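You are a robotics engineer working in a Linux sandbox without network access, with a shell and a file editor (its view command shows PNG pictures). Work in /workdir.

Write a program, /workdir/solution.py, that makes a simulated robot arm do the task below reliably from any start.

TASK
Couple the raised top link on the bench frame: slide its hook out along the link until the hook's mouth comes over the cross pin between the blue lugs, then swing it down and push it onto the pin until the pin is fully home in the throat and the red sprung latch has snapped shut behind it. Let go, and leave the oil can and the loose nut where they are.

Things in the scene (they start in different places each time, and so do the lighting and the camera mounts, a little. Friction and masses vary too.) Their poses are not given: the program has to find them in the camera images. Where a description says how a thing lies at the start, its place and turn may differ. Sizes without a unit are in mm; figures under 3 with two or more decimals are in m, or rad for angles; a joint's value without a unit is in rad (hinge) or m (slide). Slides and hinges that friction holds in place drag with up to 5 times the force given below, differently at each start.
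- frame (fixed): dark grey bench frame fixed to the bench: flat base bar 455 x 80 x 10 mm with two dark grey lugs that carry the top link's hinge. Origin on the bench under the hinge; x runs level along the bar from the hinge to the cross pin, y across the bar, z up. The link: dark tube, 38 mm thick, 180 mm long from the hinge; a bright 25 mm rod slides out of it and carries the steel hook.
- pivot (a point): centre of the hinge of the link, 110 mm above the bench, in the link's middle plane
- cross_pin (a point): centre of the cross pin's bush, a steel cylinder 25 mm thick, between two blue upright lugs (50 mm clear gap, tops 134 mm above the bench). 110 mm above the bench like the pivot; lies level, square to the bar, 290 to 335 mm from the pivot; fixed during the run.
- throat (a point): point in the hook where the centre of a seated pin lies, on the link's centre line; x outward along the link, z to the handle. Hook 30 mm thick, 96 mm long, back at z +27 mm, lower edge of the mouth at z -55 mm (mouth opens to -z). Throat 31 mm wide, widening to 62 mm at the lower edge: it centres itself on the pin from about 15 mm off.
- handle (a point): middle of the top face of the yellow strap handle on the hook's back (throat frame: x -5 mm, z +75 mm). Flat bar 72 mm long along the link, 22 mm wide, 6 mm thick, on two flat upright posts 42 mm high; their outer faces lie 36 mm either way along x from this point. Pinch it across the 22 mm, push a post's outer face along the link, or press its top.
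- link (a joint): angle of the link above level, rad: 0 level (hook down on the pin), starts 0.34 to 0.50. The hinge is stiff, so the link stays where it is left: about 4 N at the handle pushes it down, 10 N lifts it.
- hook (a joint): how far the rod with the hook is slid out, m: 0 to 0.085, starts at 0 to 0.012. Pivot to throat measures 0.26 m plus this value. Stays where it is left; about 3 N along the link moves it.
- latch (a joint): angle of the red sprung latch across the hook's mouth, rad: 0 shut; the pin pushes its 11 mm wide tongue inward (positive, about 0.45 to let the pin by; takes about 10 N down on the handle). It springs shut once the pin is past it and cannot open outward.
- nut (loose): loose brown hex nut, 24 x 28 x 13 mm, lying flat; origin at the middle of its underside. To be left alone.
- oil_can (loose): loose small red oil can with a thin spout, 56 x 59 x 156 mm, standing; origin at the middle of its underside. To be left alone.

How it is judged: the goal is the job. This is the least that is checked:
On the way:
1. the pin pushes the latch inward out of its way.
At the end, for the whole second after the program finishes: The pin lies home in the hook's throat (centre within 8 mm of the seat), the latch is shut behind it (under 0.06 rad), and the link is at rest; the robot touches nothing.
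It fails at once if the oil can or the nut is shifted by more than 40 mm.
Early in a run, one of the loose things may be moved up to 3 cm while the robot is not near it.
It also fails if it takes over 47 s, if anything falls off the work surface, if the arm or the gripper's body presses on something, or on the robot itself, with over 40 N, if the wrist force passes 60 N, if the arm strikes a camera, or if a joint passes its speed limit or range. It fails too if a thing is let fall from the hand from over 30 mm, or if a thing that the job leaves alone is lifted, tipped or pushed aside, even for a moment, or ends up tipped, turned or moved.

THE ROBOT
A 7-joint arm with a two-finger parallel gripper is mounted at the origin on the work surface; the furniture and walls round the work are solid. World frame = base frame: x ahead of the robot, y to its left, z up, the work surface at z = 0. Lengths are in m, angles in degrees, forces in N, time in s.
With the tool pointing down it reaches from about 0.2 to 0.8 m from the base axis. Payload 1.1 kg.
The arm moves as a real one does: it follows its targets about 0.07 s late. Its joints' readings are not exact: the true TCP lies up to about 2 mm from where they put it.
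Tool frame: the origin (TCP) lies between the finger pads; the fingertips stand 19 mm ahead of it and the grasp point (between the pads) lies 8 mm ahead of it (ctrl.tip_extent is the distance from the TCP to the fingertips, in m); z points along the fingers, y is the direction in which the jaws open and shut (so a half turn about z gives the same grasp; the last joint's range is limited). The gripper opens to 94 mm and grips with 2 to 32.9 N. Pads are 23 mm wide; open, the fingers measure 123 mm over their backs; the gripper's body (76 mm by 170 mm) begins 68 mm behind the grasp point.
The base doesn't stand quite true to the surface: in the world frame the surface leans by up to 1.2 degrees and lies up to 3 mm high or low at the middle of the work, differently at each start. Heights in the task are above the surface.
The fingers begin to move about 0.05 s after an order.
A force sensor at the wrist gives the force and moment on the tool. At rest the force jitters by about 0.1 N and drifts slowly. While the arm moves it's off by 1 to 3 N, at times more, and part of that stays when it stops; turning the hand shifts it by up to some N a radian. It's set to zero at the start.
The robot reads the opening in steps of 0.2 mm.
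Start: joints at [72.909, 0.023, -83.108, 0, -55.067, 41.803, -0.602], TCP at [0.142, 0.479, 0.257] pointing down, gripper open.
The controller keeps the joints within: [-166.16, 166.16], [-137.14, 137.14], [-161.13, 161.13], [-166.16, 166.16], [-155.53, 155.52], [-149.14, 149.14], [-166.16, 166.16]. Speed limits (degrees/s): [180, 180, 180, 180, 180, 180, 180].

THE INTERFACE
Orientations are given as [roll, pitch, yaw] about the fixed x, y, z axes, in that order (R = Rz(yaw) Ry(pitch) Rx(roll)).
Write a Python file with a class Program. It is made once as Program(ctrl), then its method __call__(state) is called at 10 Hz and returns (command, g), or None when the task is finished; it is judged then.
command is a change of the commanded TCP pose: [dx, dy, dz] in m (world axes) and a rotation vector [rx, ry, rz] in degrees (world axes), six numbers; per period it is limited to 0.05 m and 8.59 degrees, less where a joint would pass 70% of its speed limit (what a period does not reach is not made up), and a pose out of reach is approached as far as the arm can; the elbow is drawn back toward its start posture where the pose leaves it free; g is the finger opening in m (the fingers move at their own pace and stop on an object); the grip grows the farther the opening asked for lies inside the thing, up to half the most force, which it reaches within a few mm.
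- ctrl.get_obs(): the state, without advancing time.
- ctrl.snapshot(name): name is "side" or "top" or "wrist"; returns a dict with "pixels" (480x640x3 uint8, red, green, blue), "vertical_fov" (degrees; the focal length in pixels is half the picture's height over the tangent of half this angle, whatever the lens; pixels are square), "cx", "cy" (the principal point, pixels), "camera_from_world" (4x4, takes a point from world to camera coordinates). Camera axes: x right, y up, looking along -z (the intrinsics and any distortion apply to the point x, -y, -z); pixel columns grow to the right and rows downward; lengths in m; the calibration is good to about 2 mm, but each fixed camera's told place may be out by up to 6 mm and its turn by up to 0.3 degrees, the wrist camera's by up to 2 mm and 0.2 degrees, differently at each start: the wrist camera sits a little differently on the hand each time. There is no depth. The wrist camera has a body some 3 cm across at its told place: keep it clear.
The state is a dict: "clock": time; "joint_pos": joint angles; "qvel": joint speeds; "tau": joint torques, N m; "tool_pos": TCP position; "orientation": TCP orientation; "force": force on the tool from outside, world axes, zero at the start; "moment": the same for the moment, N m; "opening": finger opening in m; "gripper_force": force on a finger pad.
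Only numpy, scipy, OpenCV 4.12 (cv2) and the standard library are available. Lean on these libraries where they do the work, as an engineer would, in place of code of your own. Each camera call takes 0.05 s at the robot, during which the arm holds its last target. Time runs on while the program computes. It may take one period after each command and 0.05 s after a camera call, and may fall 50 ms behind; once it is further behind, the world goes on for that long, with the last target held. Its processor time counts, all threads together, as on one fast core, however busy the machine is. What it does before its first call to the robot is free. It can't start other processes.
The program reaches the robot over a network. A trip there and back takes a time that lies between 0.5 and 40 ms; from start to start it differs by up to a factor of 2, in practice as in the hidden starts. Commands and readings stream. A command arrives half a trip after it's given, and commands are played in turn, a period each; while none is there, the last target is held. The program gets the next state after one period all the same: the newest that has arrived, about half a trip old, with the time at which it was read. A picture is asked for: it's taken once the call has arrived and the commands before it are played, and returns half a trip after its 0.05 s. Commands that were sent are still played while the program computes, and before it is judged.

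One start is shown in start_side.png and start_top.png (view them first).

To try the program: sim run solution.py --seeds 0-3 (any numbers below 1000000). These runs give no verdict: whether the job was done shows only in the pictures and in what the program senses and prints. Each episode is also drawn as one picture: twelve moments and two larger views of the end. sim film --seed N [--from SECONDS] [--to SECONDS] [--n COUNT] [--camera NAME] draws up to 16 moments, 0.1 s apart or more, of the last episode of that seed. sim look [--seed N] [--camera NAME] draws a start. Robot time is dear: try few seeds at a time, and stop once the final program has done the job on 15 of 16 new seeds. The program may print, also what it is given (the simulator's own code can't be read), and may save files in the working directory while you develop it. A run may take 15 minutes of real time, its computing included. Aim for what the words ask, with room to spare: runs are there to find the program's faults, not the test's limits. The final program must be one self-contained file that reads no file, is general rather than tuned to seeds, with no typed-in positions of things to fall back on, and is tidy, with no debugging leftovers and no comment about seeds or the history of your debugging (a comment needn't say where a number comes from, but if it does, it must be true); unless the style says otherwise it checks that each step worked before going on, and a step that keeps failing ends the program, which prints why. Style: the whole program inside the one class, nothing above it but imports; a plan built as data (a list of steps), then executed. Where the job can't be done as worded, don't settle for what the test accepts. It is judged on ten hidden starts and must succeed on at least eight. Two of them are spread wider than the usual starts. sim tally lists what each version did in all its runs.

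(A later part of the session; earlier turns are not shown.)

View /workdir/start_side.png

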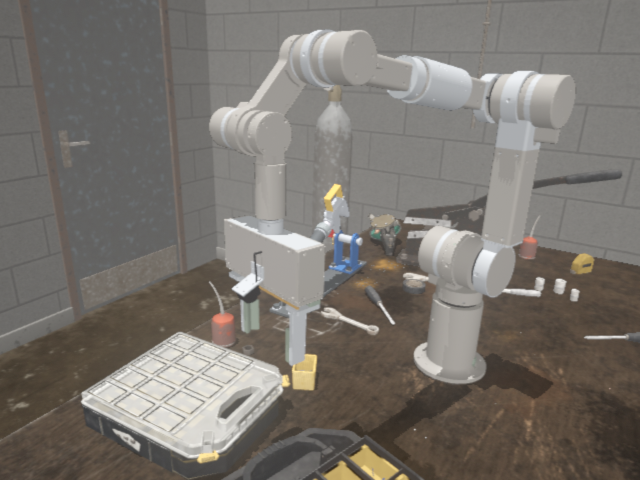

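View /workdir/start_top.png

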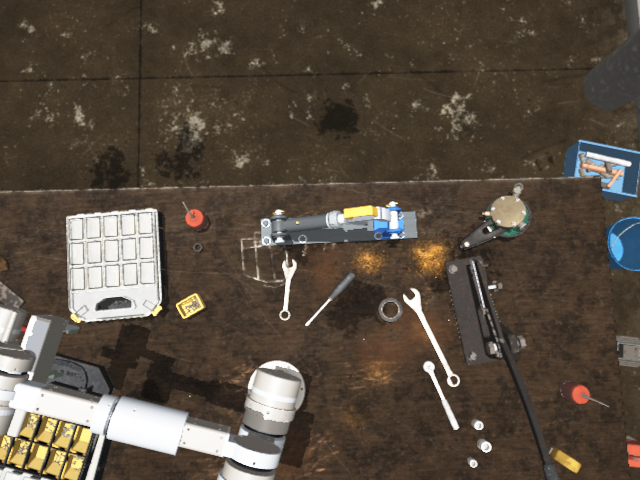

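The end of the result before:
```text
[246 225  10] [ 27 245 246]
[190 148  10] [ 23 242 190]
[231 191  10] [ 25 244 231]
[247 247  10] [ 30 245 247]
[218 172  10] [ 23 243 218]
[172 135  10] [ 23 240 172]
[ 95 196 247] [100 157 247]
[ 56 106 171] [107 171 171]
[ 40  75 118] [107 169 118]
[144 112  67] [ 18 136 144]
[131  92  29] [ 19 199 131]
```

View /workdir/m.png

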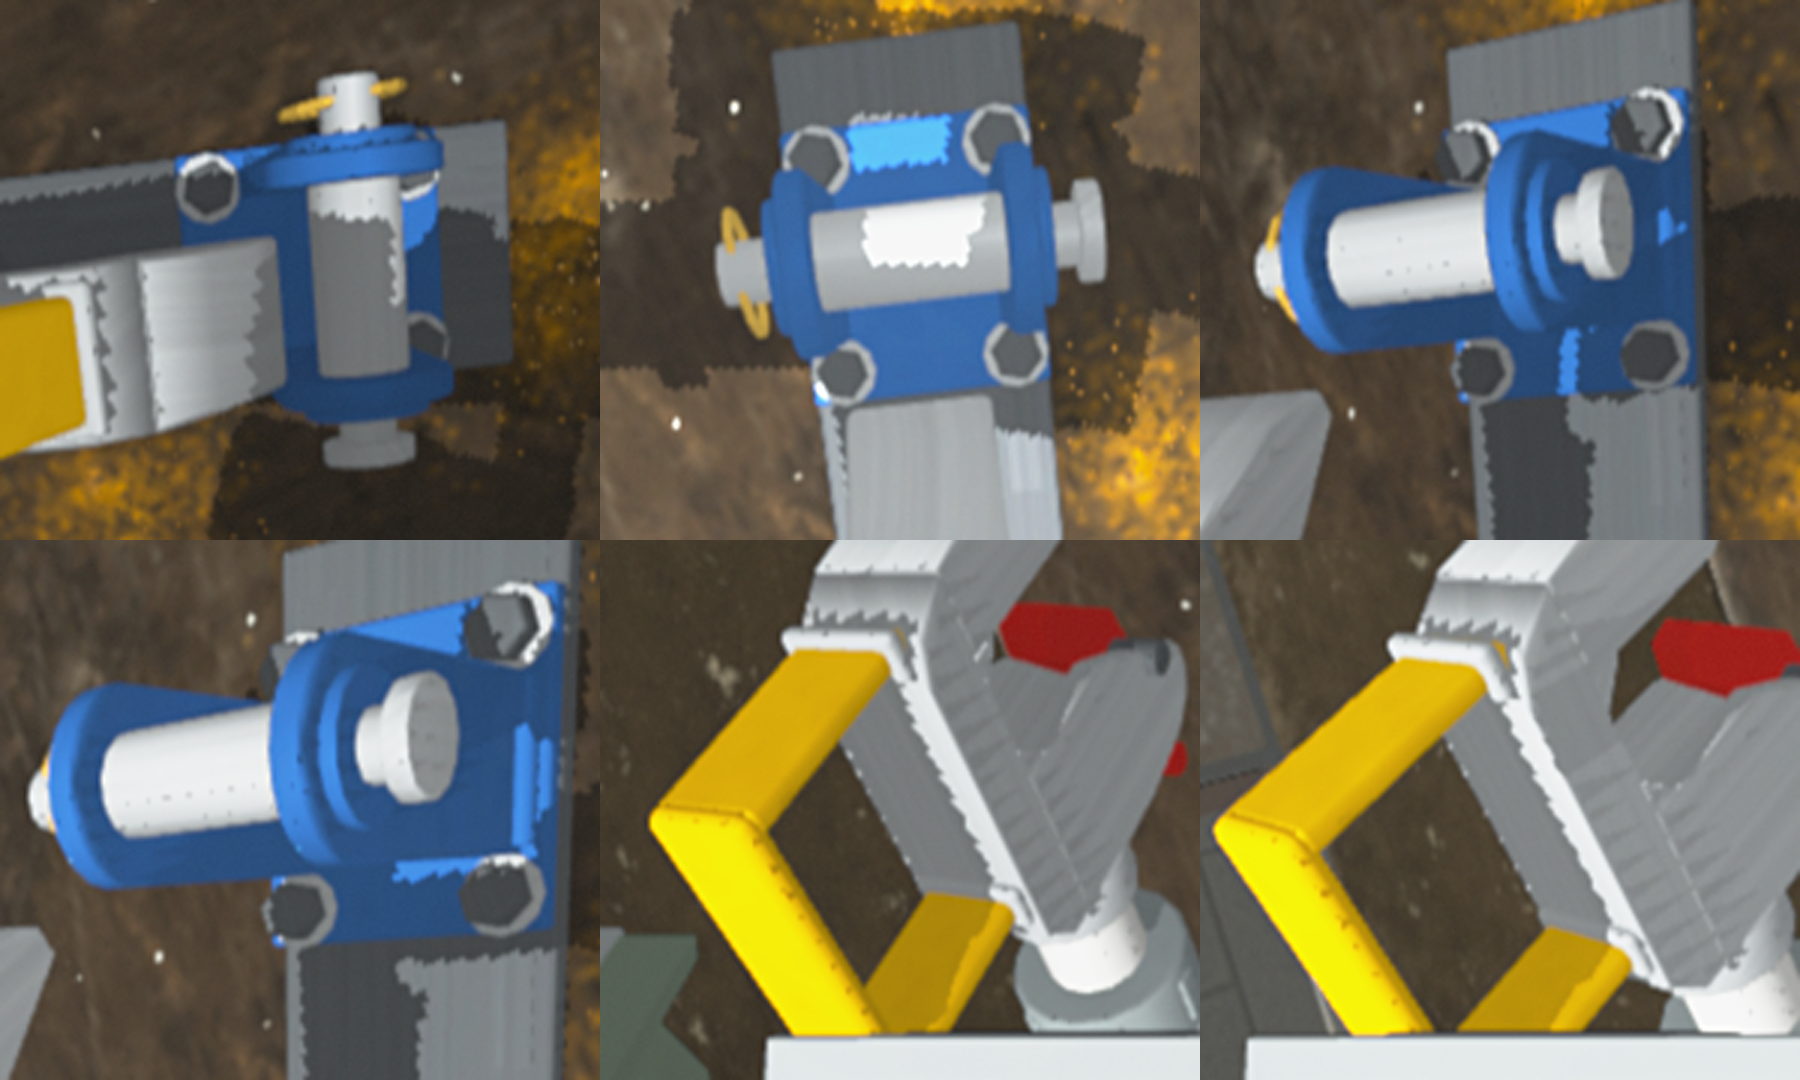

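```bash
cd /workdir; cat > geo.py <<'E'
import cv2,numpy as np,pickle,itertools,time
from scipy.optimize import least_squares
from scipy.spatial.transform import Rotation as Rot
np.set_printoptions(precision=4,suppress=True,linewidth=160)
D=pickle.load(open('d/v1.pkl','rb'))[2:]
def proj(sh,P):
    T=sh['camera_from_world']; q=P@T[:3,:3].T+T[:3,3]; f=240/np.tan(np.radians(sh['vertical_fov'])/2)
    return np.c_[sh['cx']+f*q[:,0]/-q[:,2],sh['cy']-f*q[:,1]/-q[:,2]]
def box(x,y,z): return np.array(list(itertools.product(x,y,z)))
def cyl(r,y):
    a=np.linspace(0,2*np.pi,20,endpoint=False); return np.array([(r*np.cos(t),v,r*np.sin(t)) for t in a for v in y])
def sd(pts,uv):
    h=uv[cv2.convexHull(uv.astype(np.float32),returnPoints=False)[:,0]]
    e=np.roll(h,-1,0)-h; n=np.c_[e[:,1],-e[:,0]]/np.linalg.norm(e,axis=1)[:,None]
    return (pts@n.T-(h*n).sum(1)).max(1)
def cont(m):
    n,l,st,_=cv2.connectedComponentsWithStats(m); k=1+st[1:,4].argmax(); m=(l==k)
    r,c=np.nonzero(m[:,1:]!=m[:,:-1]); r2,c2=np.nonzero(m[1:]!=m[:-1])
    p=np.r_[np.c_[c+.5,r],np.c_[c2,r2+.5]]; return p[p[:,1]<342][::2]
C=[]
for d in D:
    h=cv2.cvtColor(d['pixels'],cv2.COLOR_RGB2HSV); px=d['pixels'].astype(int)
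    C.append((cont(cv2.inRange(h,(20,170,110),(35,255,255))),cont(cv2.inRange(h,(98,100,50),(120,255,255)))))
def model(x):
    P=x[:3]; F=Rot.from_euler('xyz',[x[4],x[5],x[3]]); th=x[6]; H=np.array([x[7],0,x[8]])
    a,b,zt,t,w,rb,tb,pz,pt=x[9:]
    Lk=Rot.from_euler('y',-th)
    Y=[box((-.036,.036),(-.011,.011),(-.006,0))]+[box((s*.036,s*(.036-pt)),(-.011,.011),(pz,0)) for s in(-1,1)]
    Y=[P+F.apply(H+Lk.apply(p)) for p in Y]
    B=[box((-a,a),(-b,b),(-.1,zt))]
    for s in(-1,1):
        y=(s*.025,s*(.025+t)); B+=[np.r_[cyl(.024,y),box((-w,w),y,(zt,))],cyl(rb,(s*.03,s*(.025+t+tb)))]
    return Y,[P+F.apply(p) for p in B],P+F.apply(cyl(.0125,(-.025,.025)))
def res(x):
    Y,B,U=model(x); r=[]
    for d,(cy,cb) in zip(D,C):
        r.append(np.min([sd(cy,proj(d,p)) for p in Y],0))
        r.append(np.maximum(np.min([sd(cb,proj(d,p)) for p in B],0),-sd(cb,proj(d,U))))
    return np.concatenate(r)
x=np.array([.403,-.365,.11,np.radians(-112),0,0,.42,-.11,.175,.045,.038,-.094,.01,.028,.017,.004,-.046,.006])
fr=np.arange(9)
for fs,n in((10,9),(3,9),(1,9),(1,18),(.7,18)):
    r=least_squares(lambda v:res(np.r_[v,x[n:]]),x[:n],loss='cauchy',f_scale=fs,x_scale=.01,diff_step=None); x[:n]=r.x; print(x,np.median(abs(r.fun)))
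Y,B,U=model(x); I=[]
for d,(cy,cb) in zip(D,C):
    im=cv2.resize(d['pixels'][...,::-1],None,fx=3,fy=3)
    for p in Y+B+[U]: cv2.polylines(im,[cv2.convexHull((proj(d,p)*3+1).round().astype(np.int32))],True,(0,0,255))
    for p in np.r_[cy,cb]: cv2.circle(im,tuple((p*3+1).astype(int)),1,(0,255,0),-1)
    I.append(im)
cv2.imwrite('m.png',np.vstack([np.hstack([I[0][:700,350:1400],I[1][:700,500:1550]]),np.hstack([I[2][:1050,450:1500],I[3][:1050,600:1650]])]))
E
python3 geo.py
```

View /workdir/m.png

```text
[ 0.4034 -0.3716  0.1023 -1.93    0.015   0.0071  0.479  -0.1254  0.1916  0.045   0.038  -0.094   0.01    0.028   0.017   0.004  -0.046   0.006 ] 1.907890655682138
[ 0.4013 -0.3708  0.1064 -1.9289  0.0018  0.0124  0.4655 -0.1264  0.1871  0.045   0.038  -0.094   0.01    0.028   0.017   0.004  -0.046   0.006 ] 1.7921775403065112
[ 0.4008 -0.3705  0.1073 -1.9294 -0.0017  0.0236  0.4693 -0.1284  0.1847  0.045   0.038  -0.094   0.01    0.028   0.017   0.004  -0.046   0.006 ] 1.719922828021538
[ 0.4005 -0.37    0.1107 -1.9256 -0.0072  0.0059  0.4615 -0.1247  0.1833  0.0438  0.0241 -0.1288  0.0082  0.0223  0.0176  0.0043 -0.0447  0.005 ] 0.8909581914051614
[ 0.4006 -0.3701  0.1103 -1.9252 -0.0075  0.0061  0.4589 -0.1249  0.1835  0.0438  0.0243 -0.1284  0.0083  0.0222  0.0176  0.0043 -0.0449  0.0049] 0.8334972874786217
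```

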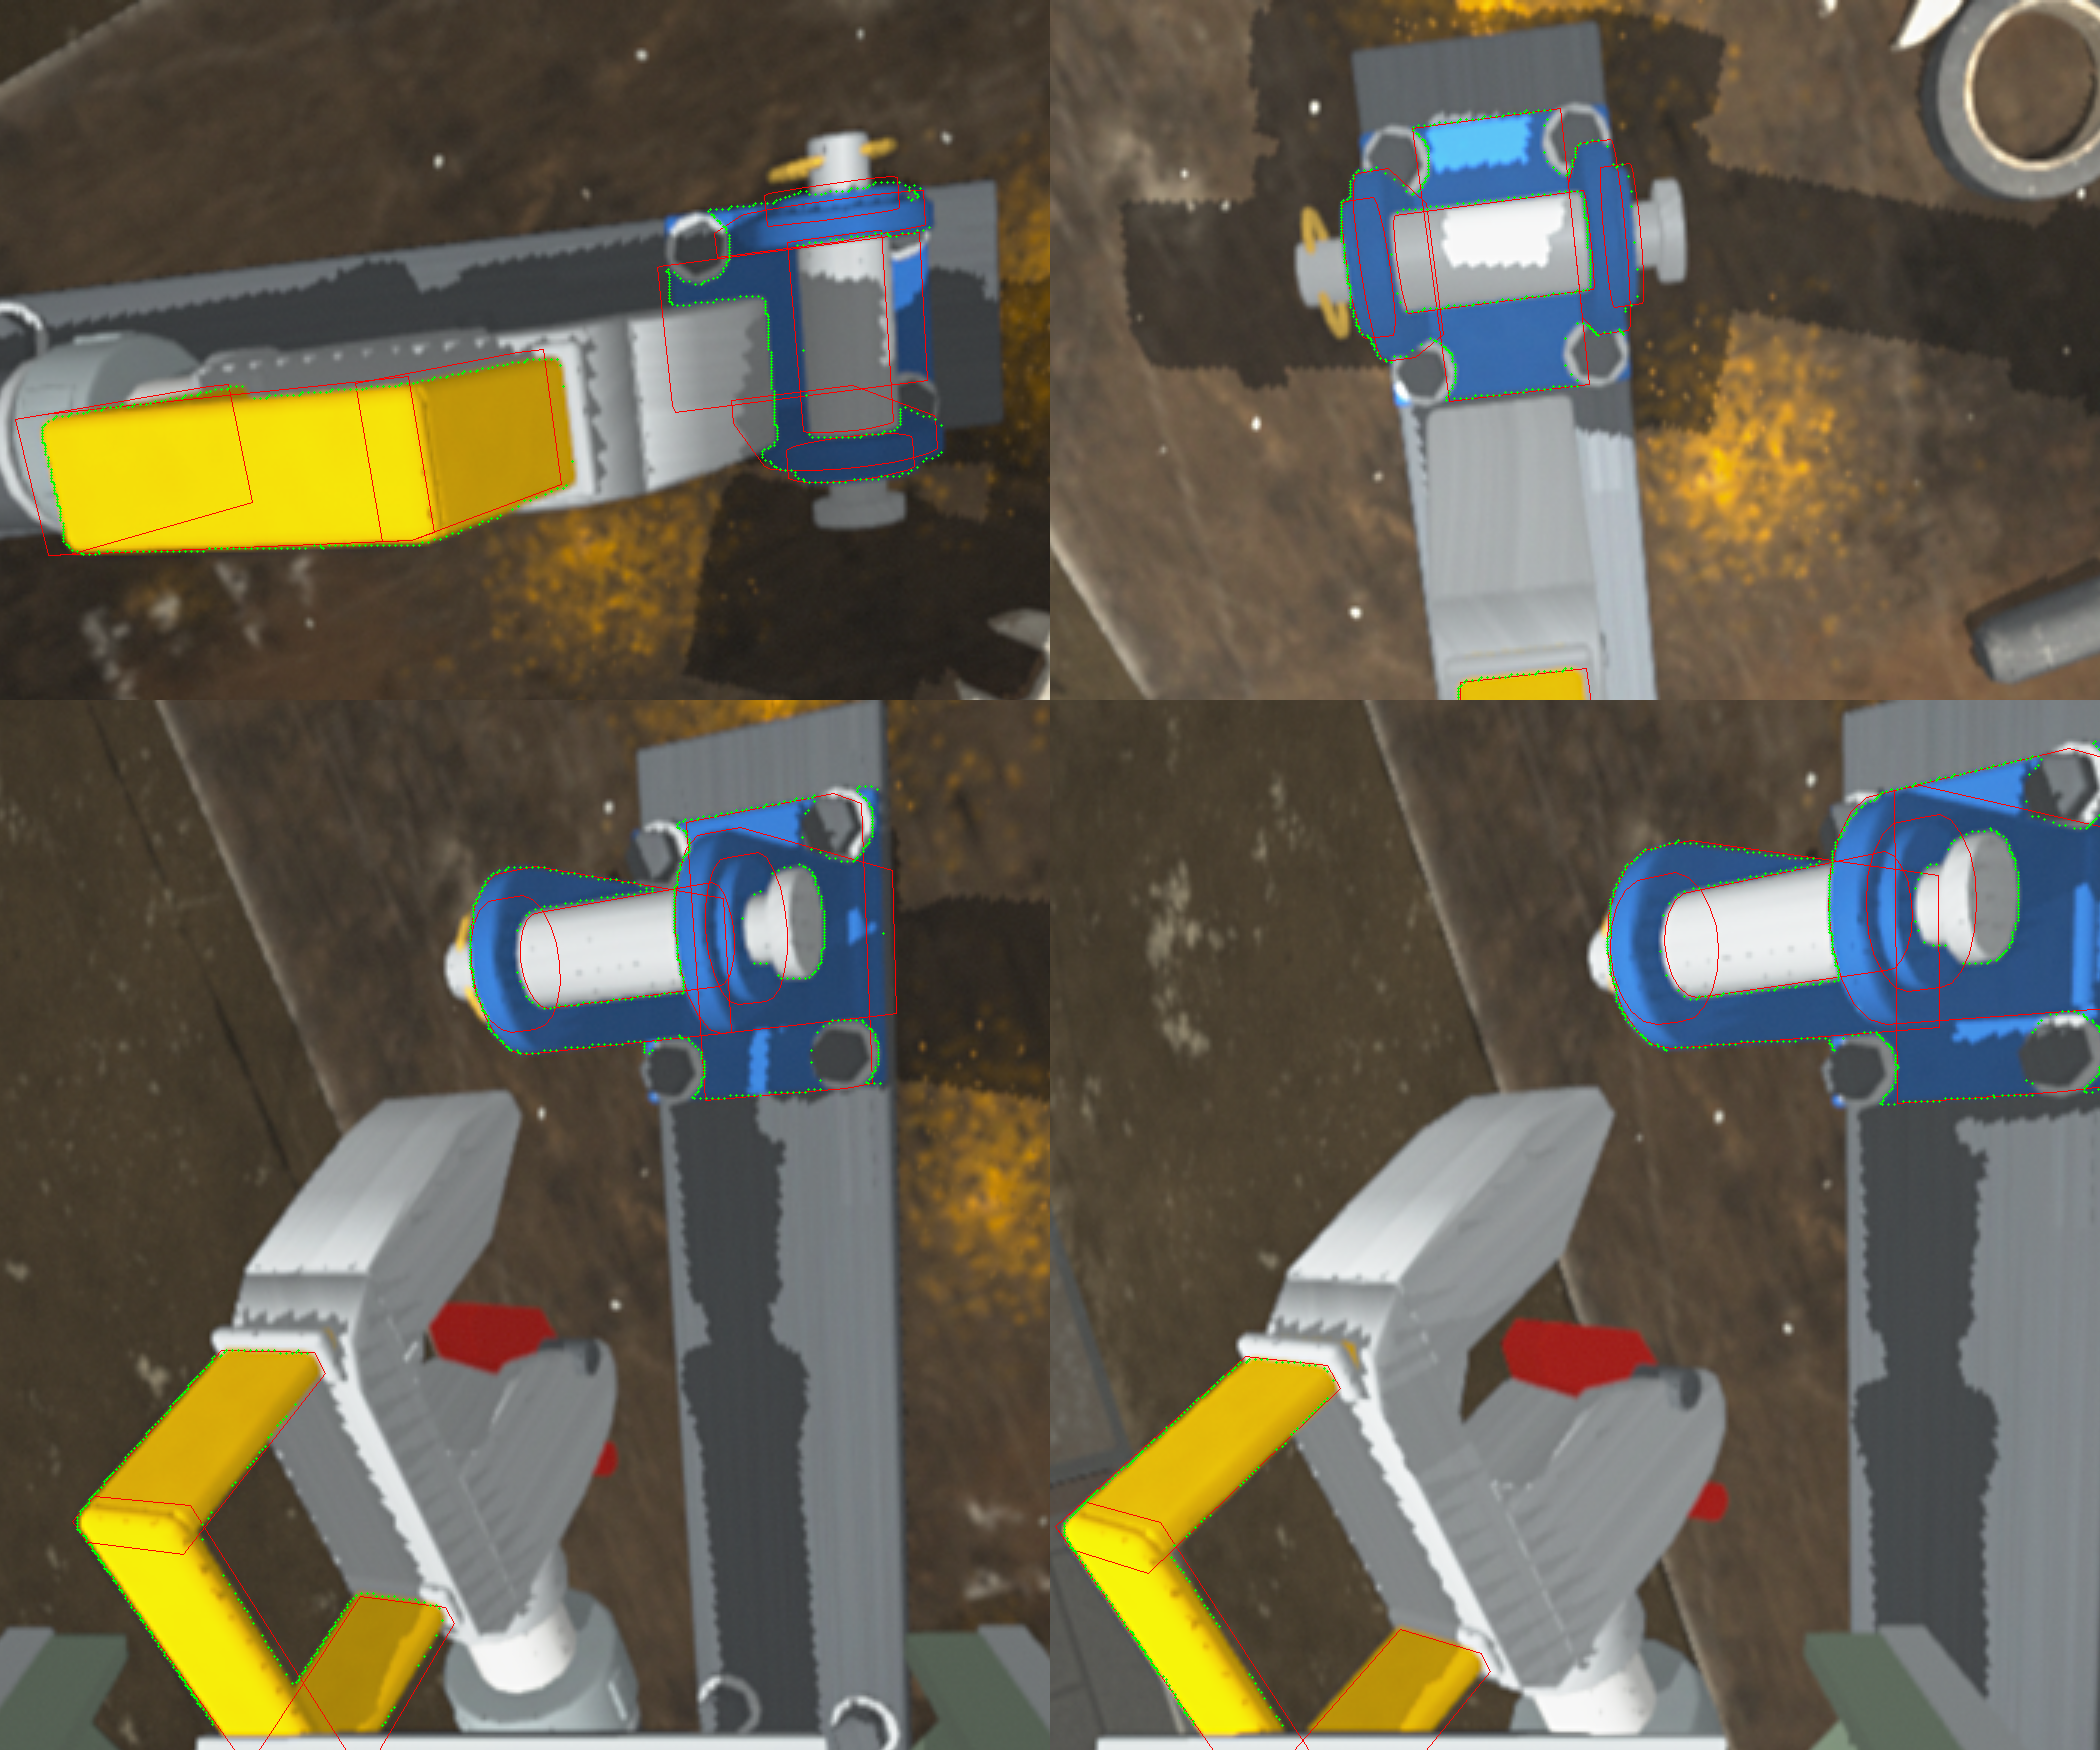

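```bash
cd /workdir; python3 - <<'E'
s=open('geo.py').read()
a=s.index('def model'); b=s.index('Y,B,U=model(x); I=[]')
s=s[:a]+'''def model(x):
    P=x[:3]; F=Rot.from_euler('xyz',[x[4],x[5],x[3]]); th=x[6]; H=np.array([x[7],0,x[8]])
    a,b,zt,t,w,rb,tb,pz,pt,bx,by,br,sh,hr,h0,h1=x[12:]
    Lk=Rot.from_euler('y',-th)
    Y=[box((-.036+sh,.036-sh),(-.011+sh,.011-sh),(-.006+sh,-sh))]+[box((s*(.036-sh),s*(.036-pt)),(-.011+sh,.011-sh),(pz,-sh)) for s in(-1,1)]
    Y=[P+F.apply(H+Lk.apply(p)) for p in Y]
    B=[box((-a,a),(-b,b),(-.1,zt))]; U=[cyl(.0125,(-.025,.025)),cyl(hr,(-h0,-h1))]
    for s in(-1,1):
        y=(s*.025,s*(.025+t)); B+=[np.r_[cyl(.024,y),box((-w,w),y,(zt,))],cyl(rb,(s*.03,s*(.025+t+tb)))]
        for k in(-1,1): U.append(cyl(br,(zt,zt+.002))[:,[0,2,1]]+[s*bx,k*by,0])
    return Y,[P+F.apply(p) for p in B],[P+F.apply(p) for p in U]
def res(x):
    Y,B,U=model(x); r=[]
    for d,(cy,cb) in zip(D,C):
        d=dict(d); T=d['camera_from_world'].copy(); T[:3,3]+=x[9:12]; d['camera_from_world']=T
        r.append(np.min([sd(cy,proj(d,p)) for p in Y],0))
        S=np.array([sd(cb,proj(d,p)) for p in B+U]); r.append(S[abs(S).argmin(0),np.arange(len(cb))])
    return np.concatenate(r+[x[9:12]*1000])
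x=np.array([0.4006,-0.3701,0.1103,-1.9252,-0.0075,0.0061,0.4589,-0.1249,0.1835,0,0,0,.044,.038,-.094,.009,.024,.0176,.004,-.045,.005,.033,.028,.0105,.0004,.012,.048,.054])
for fs,n in((1,12),(2,99),(.7,99)):
    r=least_squares(lambda v:res(np.r_[v,x[n:]]),x[:n],loss='cauchy',f_scale=fs,x_scale=.01,max_nfev=40); x[:n]=r.x; print(x,np.median(abs(r.fun)))
for d in D: d['camera_from_world'][:3,3]+=x[9:12]
'''+s[b:].replace('[U]','U')
open('geo.py','w').write(s)
E
python3 geo.py
```

View /workdir/m.png

```text
[ 0.401  -0.373   0.1086 -1.9343 -0.0029  0.0107  0.4657 -0.1262  0.1854  0.0009 -0.0021 -0.0016  0.044   0.038  -0.094   0.009   0.024   0.0176  0.004
 -0.045   0.005   0.033   0.028   0.0105  0.0004  0.012   0.048   0.054 ] 0.511532219979344
[ 0.401  -0.3725  0.1101 -1.9338 -0.0035  0.0111  0.4663 -0.1253  0.1831  0.0007 -0.0025  0.0008  0.0428  0.0388 -0.0905  0.0079  0.0223  0.0177  0.0038
 -0.0452  0.0055  0.033   0.0288  0.0107  0.0005  0.0127  0.0493  0.0219] 0.3458928392839482
[ 0.401  -0.3726  0.11   -1.9339 -0.0034  0.0115  0.4656 -0.1255  0.1832  0.0007 -0.0025  0.0006  0.0429  0.0388 -0.0905  0.008   0.0223  0.0178  0.0038
 -0.0453  0.0055  0.033   0.0289  0.0107  0.0005  0.0129  0.0492  0.0219] 0.34691404829459316
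```

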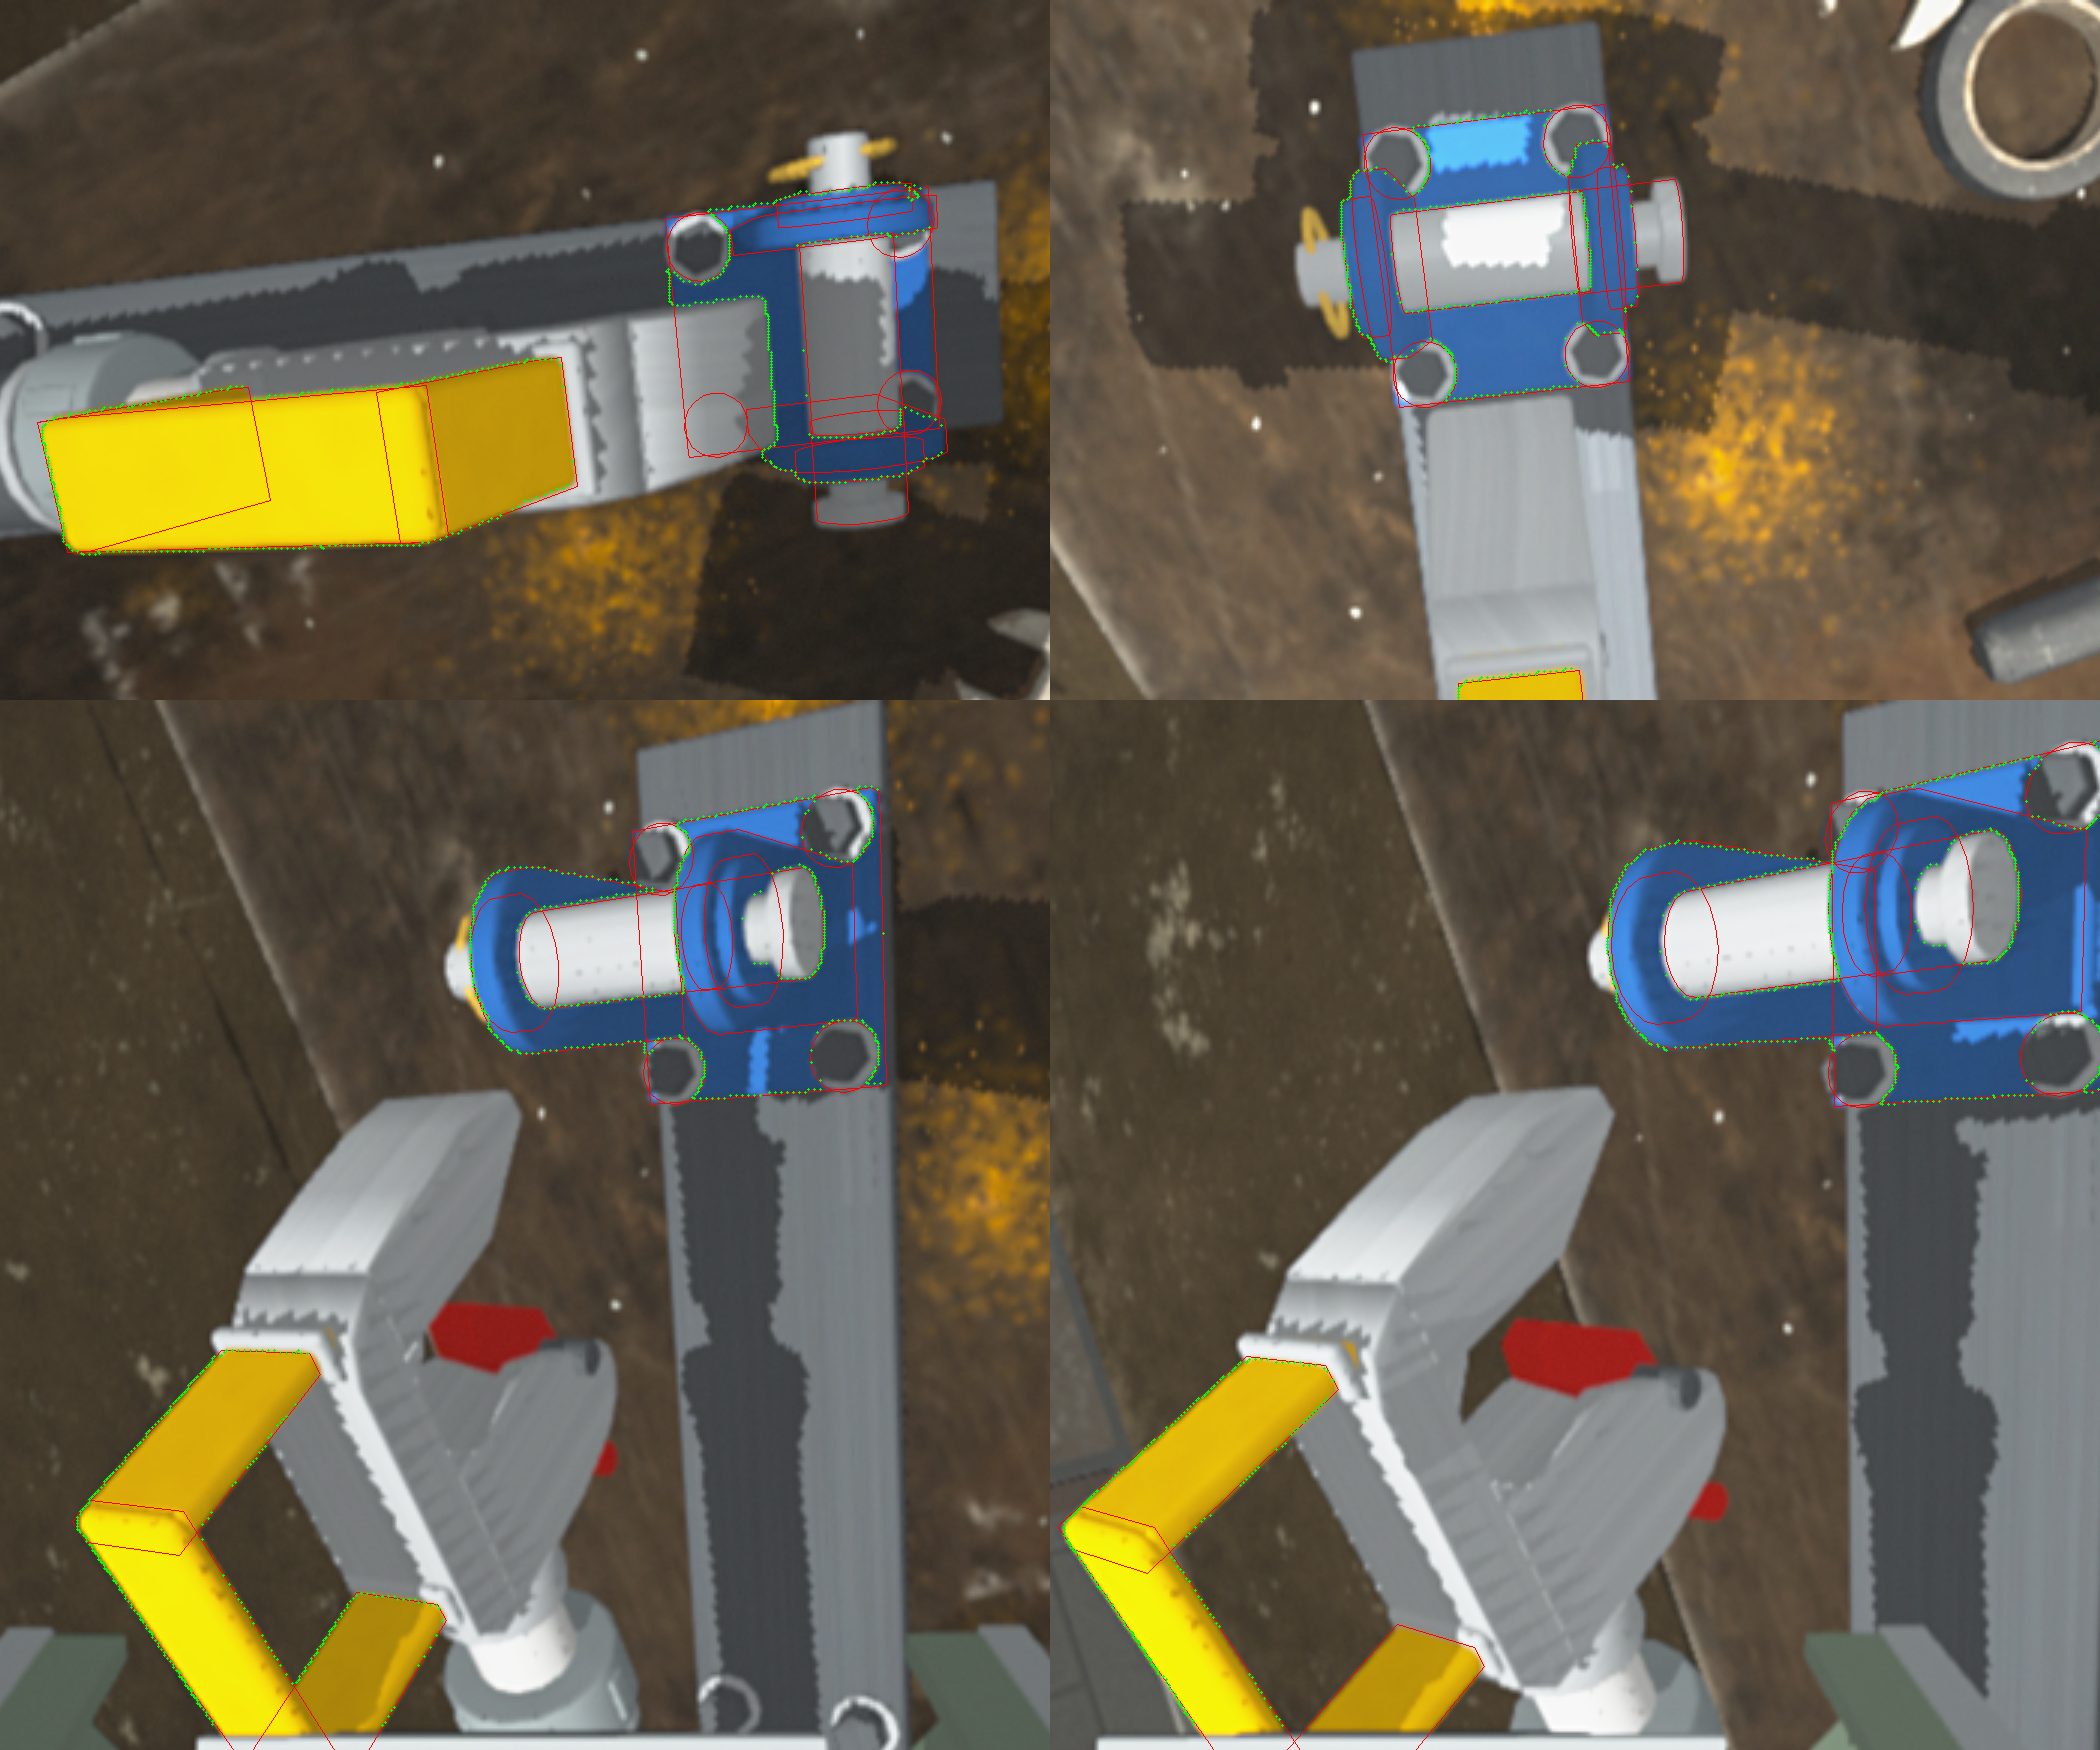

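```bash
cd /workdir; cat > solution.py <<'E'
import itertools

import cv2
import numpy as np
from scipy.optimize import least_squares
from scipy.spatial.transform import Rotation


class Program:
    """Couples the top link: pushes the hook out by its handle post, then presses it onto the pin.

    The scene is one vector, fitted to the yellow and blue outlines in the pictures:
    pin position (3), frame roll, pitch, yaw, pivot-to-pin span, link angle, hook extension.
    Throat coordinates: x outward along the link, y across it, z toward the handle.
    """

    ROLL, PITCH, YAW, SPAN, ANGLE, HOOK = range(3, 9)
    PERIOD = 0.1

    PIN_HEIGHT = 0.110
    LINK_LENGTH = 0.260
    HANDLE = np.array([-0.005, 0.0, 0.075])
    POST_OFFSET = 0.036
    PAD_HALF_WIDTH = 0.0115
    FINGER_GAP = 0.002

    YELLOW = ((21, 170, 90), (36, 255, 255))
    BLUE = ((96, 100, 45), (122, 255, 255))
    HAND_ROW = 300  # the hand fills the wrist picture below this row

    SLIDE_TOLERANCE = 0.003
    SEAT_TOLERANCE = 0.005
    FREE_FORCE = 12.0
    SLIDE_FORCE = 32.0
    PRESS_FORCE = 45.0
    SEAT_FORCE = 10.0
    TIME_LIMIT = 44.0

    class Fault(Exception):
        """A step did not do what it should."""

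    def __init__(self, ctrl):
        self.ctrl = ctrl
        self.build_shapes()
        self.read(ctrl.get_obs())
        self.target_pos, self.target_rot = self.pos, self.rot
        self.force_zero = np.zeros(3)
        self.scene = None
        # Each step: name, action, check, tries.
        self.plan = [
            ("find the frame", self.find_frame, self.check_in_reach, 3),
            ("move over the frame", self.move_over_frame, self.check_arrived, 2),
            ("measure the link", self.measure_link, self.check_measurement, 2),
            ("slide the hook out", self.slide_hook, self.check_mouth_over_pin, 3),
            ("press the hook home", self.press_hook, self.check_coupled, 3),
        ]
        self.commands = self.execute()

    def __call__(self, state):
        self.read(state)
        command = next(self.commands, None)
        return None if command is None else (command, self.FINGER_GAP)

    def read(self, state):
        self.clock = state["clock"]
        self.pos = np.array(state["tool_pos"])
        self.rot = Rotation.from_euler("xyz", state["orientation"], degrees=True)
        self.force = np.array(state["force"])
        self.joint_speed = np.abs(state["qvel"]).max()

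    def execute(self):
        for name, action, check, tries in self.plan:
            for _ in range(tries):
                try:
                    self.require(self.clock < self.TIME_LIMIT, "out of time")
                    yield from action()
                    check()
                    break
                except self.Fault as fault:
                    print(f"{self.clock:.1f} s, {name}: {fault}")
            else:
                print(f"Stopped: could not {name}.")
                return
        print(f"Coupled after {self.clock:.1f} s.")

    def require(self, condition, reason):
        if not condition:
            raise self.Fault(reason)

    # Steps

    def find_frame(self):
        """Rough pose from the top camera: the yellow blob that lies next to a blue one."""
        yield from self.settle()
        shot = self.ctrl.snapshot("top")
        hsv = cv2.cvtColor(shot["pixels"], cv2.COLOR_RGB2HSV)
        handles = self.blobs_on_plane(shot, cv2.inRange(hsv, (21, 90, 150), self.YELLOW[1]), 0.28)
        blue = cv2.morphologyEx(cv2.inRange(hsv, *self.BLUE), cv2.MORPH_CLOSE, np.ones((9, 9), np.uint8))
        pins = self.blobs_on_plane(shot, blue, 0.07)
        pairs = [(handle_area * pin_area, handle, pin)
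                 for (handle, handle_area), (pin, pin_area) in itertools.product(handles, pins)
                 if 0.04 < np.linalg.norm(pin - handle) < 0.19 and 0.25 < np.linalg.norm(pin) < 0.85]
        self.require(pairs, "no yellow handle beside blue lugs in the top picture")
        _, handle, pin = max(pairs, key=lambda pair: pair[0])
        yaw = np.arctan2(*(pin - handle)[::-1])
        span = np.linalg.norm(pin - handle) + 0.207
        self.scene = np.array([*pin, self.PIN_HEIGHT, 0.0, 0.0, yaw, span, 0.42, 0.006])

    def check_in_reach(self):
        radius = np.linalg.norm(self.viewpoint(0.0)[0][:2])
        self.require(0.25 < radius < 0.75, f"the handle is {radius:.2f} m from the base")

    def move_over_frame(self):
        """Rise above everything on the bench and swing round the base."""
        goal, goal_rot = self.viewpoint(0.0)
        start, start_rot = self.target_pos, self.target_rot
        azimuths = np.arctan2([start[1], goal[1]], [start[0], goal[0]])
        radii = np.hypot([start[0], goal[0]], [start[1], goal[1]])
        sweep = azimuths[1] - azimuths[0]
        twist = (Rotation.from_euler("z", -sweep) * goal_rot * start_rot.inv()).as_rotvec()

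        def path(u):
            azimuth, radius = azimuths[0] + u * sweep, np.interp(u, (0, 1), radii)
            height = goal[2] + (start[2] - goal[2]) * (1 - u) ** 4
            return (np.array([radius * np.cos(azimuth), radius * np.sin(azimuth), height]),
                    Rotation.from_euler("z", u * sweep) * Rotation.from_rotvec(u * twist) * start_rot)

        yield from self.follow(path, max(abs(sweep) / 0.55, np.linalg.norm(twist) / 0.7, 1.0))
        yield from self.settle()

    def check_arrived(self):
        miss = np.linalg.norm(self.pos - self.viewpoint(0.0)[0])
        self.require(miss < 0.02, f"the hand is {miss * 1000:.0f} mm from its viewpoint")

    def measure_link(self):
        """Fit the whole scene to wrist pictures from above and from the side."""
        views = []
        for sideways in (0.0, 0.12):
            views.append((yield from self.look(sideways)))
        self.fit(views, list(range(9)), self.centre_errors, (20.0,))
        self.fit(views, list(range(9)), self.silhouette_errors, (5.0,))
        self.fit(views, list(range(9)), self.edge_errors, (2.0, 0.7))

    def check_measurement(self):
        span, angle, hook = self.scene[self.SPAN:]
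        self.require(self.misfit < 1.2, f"the model misses the outlines by {self.misfit:.1f} px")
        self.require(0.26 < span < 0.355 and 0.2 < angle < 0.7 and -0.01 < hook < 0.035,
                     f"implausible span {span:.3f} m, angle {angle:.2f} rad or hook {hook:.3f} m")

    def slide_hook(self):
        """Push a post's outer face along the link until the throat is as far out as the pin."""
        travel = self.slide_error()
        side = np.sign(travel)
        touch = self.HANDLE[0] - side * (self.POST_OFFSET + self.PAD_HALF_WIDTH)
        clear = touch - side * 0.012
        low, high = self.HANDLE[2] - 0.022, self.HANDLE[2] + 0.025
        yield from self.move(*self.tip_pose(clear, high))
        try:
            yield from self.move(*self.tip_pose(clear, low), speed=0.08)
            yield from self.settle()
            yield from self.move(*self.tip_pose(touch + travel, low), speed=0.03, limit=self.SLIDE_FORCE)
            yield from self.settle(tare=False)
        finally:
            yield from self.withdraw((-side * 0.008, 0, 0), (0, 0, high - low))
        self.scene[self.HOOK] += travel
        yield from self.observe_hook()

    def check_mouth_over_pin(self):
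        error = self.slide_error()
        self.require(abs(error) < self.SLIDE_TOLERANCE, f"the hook is {error * 1000:.1f} mm short of the pin")

    def press_hook(self):
        """Press the handle's top along the link's arc until the pin stops it."""
        yield from self.move(*self.tip_pose(self.HANDLE[0], self.HANDLE[2] + 0.025))
        yield from self.move(*self.tip_pose(self.HANDLE[0], self.HANDLE[2] + 0.006), speed=0.08)
        yield from self.settle()
        try:
            yield from self.swing_down()
        finally:
            yield from self.withdraw((0, 0, 0.04))
        yield from self.observe_hook()

    def swing_down(self):
        span = self.scene[self.SPAN]
        height = self.scene[self.ANGLE] * span + 0.006
        drag, self.trace = [], []
        while True:
            self.scene[self.ANGLE] = height / span
            pos, rot = self.tip_pose(self.HANDLE[0], self.HANDLE[2])
            yield self.command(pos, rot)
            load = rot.inv().apply(self.force - self.force_zero)
            push = -load[2]
            gap = height + (pos - self.pos) @ rot.apply((0, 0, 1))
            self.trace.append((self.clock, height * 1000, gap * 1000, *load))
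            if gap > 0.06:
                drag.append(push)
            limit = self.PRESS_FORCE if gap > 0.004 else min(self.PRESS_FORCE, np.median(drag) + self.SEAT_FORCE + 8)
            if push > limit or height < -0.012:
                return
            speed = np.interp(gap, (0.005, 0.03, 0.07), (0.006, 0.018, 0.05))
            height -= speed * self.PERIOD * np.clip((limit + 3 - push) / 12, 0, 1)

    def check_coupled(self):
        error = np.hypot(self.slide_error(), self.scene[self.ANGLE] * self.scene[self.SPAN])
        self.require(error < self.SEAT_TOLERANCE, f"the pin is {error * 1000:.1f} mm from its seat")

    # Geometry

    def build_shapes(self):
        """Convex parts as point sets: the handle in throat coordinates, the rest about the pin."""
        def box(*ranges):
            return np.array(list(itertools.product(*ranges)))

        def drum(radius, ends):
            turn = np.linspace(0, 2 * np.pi, 20, endpoint=False)
            return np.array([(radius * np.cos(a), y, radius * np.sin(a)) for a in turn for y in ends])

        width, foot = (-0.0105, 0.0105), -0.0905
        self.handle_parts = [self.HANDLE + box((-0.0355, 0.0355), width, (-0.0055, -0.0005))]
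        self.blue_parts = [box((-0.043, 0.043), (-0.039, 0.039), (-0.1, foot))]
        self.steel_parts = [drum(0.0125, (-0.025, 0.025))]
        for side in (-1, 1):
            self.handle_parts.append(self.HANDLE + box((side * 0.0305, side * 0.0355), width, (-0.045, -0.0005)))
            faces = (side * 0.025, side * 0.033)
            lug = np.vstack([drum(0.024, faces), box((-0.0223, 0.0223), faces, (foot,))])
            self.blue_parts += [lug, drum(0.0178, (side * 0.033, side * 0.037))]
            washer = drum(0.0107, (foot, foot + 0.002))[:, [0, 2, 1]]
            self.steel_parts += [washer + (x, side * 0.029, 0) for x in (-0.033, 0.033)]

    def frame_rotation(self, scene):
        return Rotation.from_euler("xyz", scene[self.ROLL:self.SPAN])

    def throat_pose(self, scene):
        frame = self.frame_rotation(scene)
        link = frame * Rotation.from_euler("y", -scene[self.ANGLE])
        pivot = scene[:3] - frame.apply((scene[self.SPAN], 0, 0))
        return pivot + link.apply((self.LINK_LENGTH + scene[self.HOOK], 0, 0)), link

    def slide_error(self):
        return self.scene[self.SPAN] - self.LINK_LENGTH - self.scene[self.HOOK]

    def tip_pose(self, x, z):
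        """TCP pose with the fingertips at (x, 0, z) of the throat, square to the link, camera outward."""
        throat, link = self.throat_pose(self.scene)
        return throat + link.apply((x, 0, z + self.ctrl.tip_extent)), link * Rotation.from_euler("y", np.pi)

    def viewpoint(self, sideways):
        """Upright TCP pose above the handle, moved sideways toward the robot's side of the link."""
        throat, link = self.throat_pose(self.scene)
        handle = throat + link.apply(self.HANDLE)
        heading = Rotation.from_euler("z", self.scene[self.YAW])
        inward = -np.sign(heading.apply((0, 1, 0)) @ handle)
        return handle + heading.apply((0.005, inward * sideways, 0.13)), heading * Rotation.from_euler("y", np.pi)

    # Vision

    @staticmethod
    def focal_length(shot):
        return shot["pixels"].shape[0] / 2 / np.tan(np.radians(shot["vertical_fov"]) / 2)

    def project(self, shot, points):
        transform = np.asarray(shot["camera_from_world"])
        local = points @ transform[:3, :3].T + transform[:3, 3]
        return (shot["cx"], shot["cy"]) + self.focal_length(shot) * local[:, :2] * (-1, 1) / local[:, 2:]

    def blobs_on_plane(self, shot, mask, height):
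        """World xy and pixel area of each blob, taken to lie at the given height."""
        camera, focal = np.linalg.inv(shot["camera_from_world"]), self.focal_length(shot)
        _, _, stats, centres = cv2.connectedComponentsWithStats(mask)
        blobs = []
        for area, (u, v) in zip(stats[1:, cv2.CC_STAT_AREA], centres[1:]):
            if area > 60:
                ray = camera[:3, :3] @ (u - shot["cx"], shot["cy"] - v, -focal)
                blobs.append((camera[:2, 3] + ray[:2] * (height - camera[2, 3]) / ray[2], float(area)))
        return blobs

    def parts_in_world(self, scene):
        throat, link = self.throat_pose(scene)
        link, frame = link.as_matrix().T, self.frame_rotation(scene).as_matrix().T
        return {"yellow": [throat + part @ link for part in self.handle_parts],
                "blue": [scene[:3] + part @ frame for part in self.blue_parts],
                "steel": [scene[:3] + part @ frame for part in self.steel_parts]}

    def look(self, sideways):
        """Take a wrist picture from a viewpoint; returns it with its coloured regions."""
        yield from self.move(*self.viewpoint(sideways))
        yield from self.settle()
        shot = self.ctrl.snapshot("wrist")
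        hsv = cv2.cvtColor(shot["pixels"][:self.HAND_ROW], cv2.COLOR_RGB2HSV)
        parts = self.parts_in_world(self.scene)
        return shot, {colour: self.region(cv2.inRange(hsv, *bounds), self.project(shot, np.vstack(parts[colour])), colour)
                      for colour, bounds in (("yellow", self.YELLOW), ("blue", self.BLUE))}

    def region(self, mask, expected, colour):
        """Centre and outline points of the largest blob round the expected pixels."""
        x, y, w, h = cv2.boundingRect(expected.astype(np.float32))
        window = cv2.rectangle(np.zeros_like(mask), (x - 60, y - 60), (x + w + 60, y + h + 60), 255, cv2.FILLED)
        mask = cv2.morphologyEx(mask & window, cv2.MORPH_OPEN, np.ones((3, 3), np.uint8))
        count, labels, stats, _ = cv2.connectedComponentsWithStats(mask)
        areas = stats[1:, cv2.CC_STAT_AREA]
        self.require(count > 1 and areas.max() > 300, f"nothing {colour} where expected in the wrist picture")
        share = 1.0 if colour == "yellow" else 0.1  # the hook can split the blue in two
        blob = np.isin(labels, 1 + np.flatnonzero(areas >= share * areas.max()))
        outline = np.vstack([np.argwhere(blob[:, 1:] != blob[:, :-1]) + (0, 0.5),
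                             np.argwhere(blob[1:] != blob[:-1]) + (0.5, 0)])
        return np.argwhere(blob).mean(axis=0)[::-1], outline[::3, ::-1]

    def distances(self, shot, points, parts):
        """Signed pixel distance from each point to each convex part's outline."""
        rows = []
        for part in parts:
            pixels = self.project(shot, part)
            hull = pixels[cv2.convexHull(pixels.astype(np.float32), returnPoints=False)[:, 0]]
            normals = (np.roll(hull, -1, axis=0) - hull)[:, ::-1] * (1, -1)
            normals /= np.linalg.norm(normals, axis=1, keepdims=True)
            rows.append((points @ normals.T - (hull * normals).sum(axis=1)).max(axis=1))
        return np.array(rows)

    def centre_errors(self, shot, region, parts, colour):
        return self.project(shot, np.mean([part.mean(axis=0) for part in parts[colour]], axis=0)[None])[0] - region[0]

    def silhouette_errors(self, shot, region, parts, colour):
        return self.distances(shot, region[1], parts[colour]).min(axis=0)

    def edge_errors(self, shot, region, parts, colour):
        """As the silhouette, but blue may also end at the bush, a washer or the other lug."""
        if colour == "yellow":
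            return self.silhouette_errors(shot, region, parts, colour)
        distances = self.distances(shot, region[1], parts["blue"] + parts["steel"])
        return np.take_along_axis(distances, np.abs(distances).argmin(axis=0)[None], axis=0)[0]

    def fit(self, views, free, errors, pixel_scales):
        """Adjust the free scene entries to the views, holding the poorly seen ones near their stated values."""
        held = [2, self.ROLL, self.PITCH, self.HOOK]
        stated, spread = np.array([self.PIN_HEIGHT, 0, 0, 0.006]), np.array([0.004, 0.004, 0.004, 0.002])
        weights = 1 / spread if self.SPAN in free else np.zeros(len(held))

        def residuals(values, scale):
            scene = self.scene.copy()
            scene[free] = values
            parts = self.parts_in_world(scene)
            pixels = np.concatenate([errors(shot, region, parts, colour)
                                     for shot, regions in views for colour, region in regions.items()])
            self.misfit = np.median(np.abs(pixels))
            softened = pixels / np.sqrt(1 + (pixels / scale) ** 2 / 4)
            return np.concatenate([softened, (scene[held] - stated) * weights])

        for scale in pixel_scales:
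            self.scene[free] = least_squares(residuals, self.scene[free], args=(scale,), x_scale=0.01,
                                             ftol=1e-3, max_nfev=15).x

    def observe_hook(self):
        """Update the link angle and hook extension from one picture of the handle."""
        shot, regions = yield from self.look(0.12)
        self.fit([(shot, {"yellow": regions["yellow"]})], [self.ANGLE, self.HOOK], self.silhouette_errors, (20.0, 3.0, 0.7))
        self.require(self.misfit < 1.5, f"the model misses the handle by {self.misfit:.1f} px")

    # Motion

    def command(self, pos, rot):
        change = np.concatenate([pos - self.target_pos, (rot * self.target_rot.inv()).as_rotvec(degrees=True)])
        self.target_pos, self.target_rot = pos, rot
        return change

    def follow(self, path, duration, limit=FREE_FORCE):
        """Run along path(0..1) with a soft start and stop; gives up if the force passes the limit."""
        for u in np.linspace(0, 1, int(np.ceil(duration / self.PERIOD)) + 3)[1:]:
            yield self.command(*path(u * u * (3 - 2 * u)))
            load = np.linalg.norm(self.force - self.force_zero)
            self.require(load < limit, f"met a force of {load:.0f} N")

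    def move(self, pos, rot, speed=0.15, limit=FREE_FORCE):
        start, start_rot = self.target_pos, self.target_rot
        turn = (rot * start_rot.inv()).as_rotvec()
        duration = max(np.linalg.norm(pos - start) / speed, np.linalg.norm(turn) / 0.45)
        yield from self.follow(lambda u: (start + u * (pos - start), Rotation.from_rotvec(u * turn) * start_rot),
                               duration, limit)

    def withdraw(self, *shifts):
        """Back off from a contact by shifts given in throat coordinates."""
        link = self.throat_pose(self.scene)[1]
        for shift in shifts:
            yield from self.move(self.target_pos + link.apply(shift), self.target_rot, speed=0.08, limit=np.inf)

    def settle(self, tare=True):
        """Wait for the arm to stop; when it is free, take its pose and force as the new reference."""
        for waited in range(10):
            yield np.zeros(6)
            if waited >= 2 and self.joint_speed < 0.6:
                break
        if tare:
            self.force_zero = self.force
            if np.linalg.norm(self.pos - self.target_pos) > 0.004:
                self.target_pos, self.target_rot = self.pos, self.rot
E
cat > devtail.py <<'E'


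_Base = Program
class Program(_Base):
    def __init__(s, c):
        import types
        np.set_printoptions(precision=4,suppress=True,linewidth=170)
        s.log=[]; s.shots=[]; s.fits=[]
        def snap(n):
            d=c.snapshot(n); s.shots.append((n,d)); return d
        super().__init__(types.SimpleNamespace(get_obs=c.get_obs,snapshot=snap,tip_extent=c.tip_extent))
    def fit(s,views,free,errors,sc):
        super().fit(views,free,errors,sc)
        s.fits.append((len(s.shots),s.scene.copy(),s.misfit))
        if errors.__name__=='edge_errors' or len(free)<9: print(round(s.clock,1),s.scene,'misfit %.2f slide_err %.1f gap %.1f'%(s.misfit,s.slide_error()*1e3,s.scene[6]*s.scene[7]*1e3))
    def __call__(s,st):
        import pickle,time
        r=super().__call__(st)
        s.log.append((st,s.target_pos.copy(),s.force_zero.copy()))
        if r is None:
            key='%04d'%(int(abs(s.shots[0][1]['cx'])*1e4)%10000); print('key',key)
            pickle.dump(dict(log=s.log,shots=s.shots,fits=s.fits,trace=getattr(s,'trace',None)),open(f'd/r{key}.pkl','wb'))
        return r
E
cat solution.py devtail.py > dev.py; sim run dev.py --seeds 0
```

```text
seed 0: ran (30.07 s, 0.17 s of it while the program computed)
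  peaks (forces smoothed over 0.04 s; joint_speed as a share of its limit): {'wrist_N': 12.66, 'joint_speed': 0.24}
  printed:
    6.2 [ 0.4011 -0.3707  0.11   -0.0023  0.007  -1.936   0.3257  0.4653  0.0074] misfit 0.35 slide_err 58.3 gap 151.5
    14.9 [ 0.4011 -0.3707  0.11   -0.0023  0.007  -1.936   0.3257  0.4624  0.0561] misfit 0.30 slide_err 9.6 gap 150.6
    14.9 s, slide the hook out: the hook is 9.6 mm short of the pin
    21.8 [ 0.4011 -0.3707  0.11   -0.0023  0.007  -1.936   0.3257  0.4608  0.0593] misfit 0.23 slide_err 6.3 gap 150.1
    21.8 s, slide the hook out: the hook is 6.3 mm short of the pin
    28.7 [ 0.4011 -0.3707  0.11   -0.0023  0.007  -1.936   0.3257  0.4605  0.0598] misfit 0.33 slide_err 5.9 gap 150.0
    28.7 s, slide the hook out: the hook is 5.9 mm short of the pin
    Stopped: could not slide the hook out.
    key 8716
seed 0 drawn, picture: /workdir/pics/film_4_0.png
1 run
```

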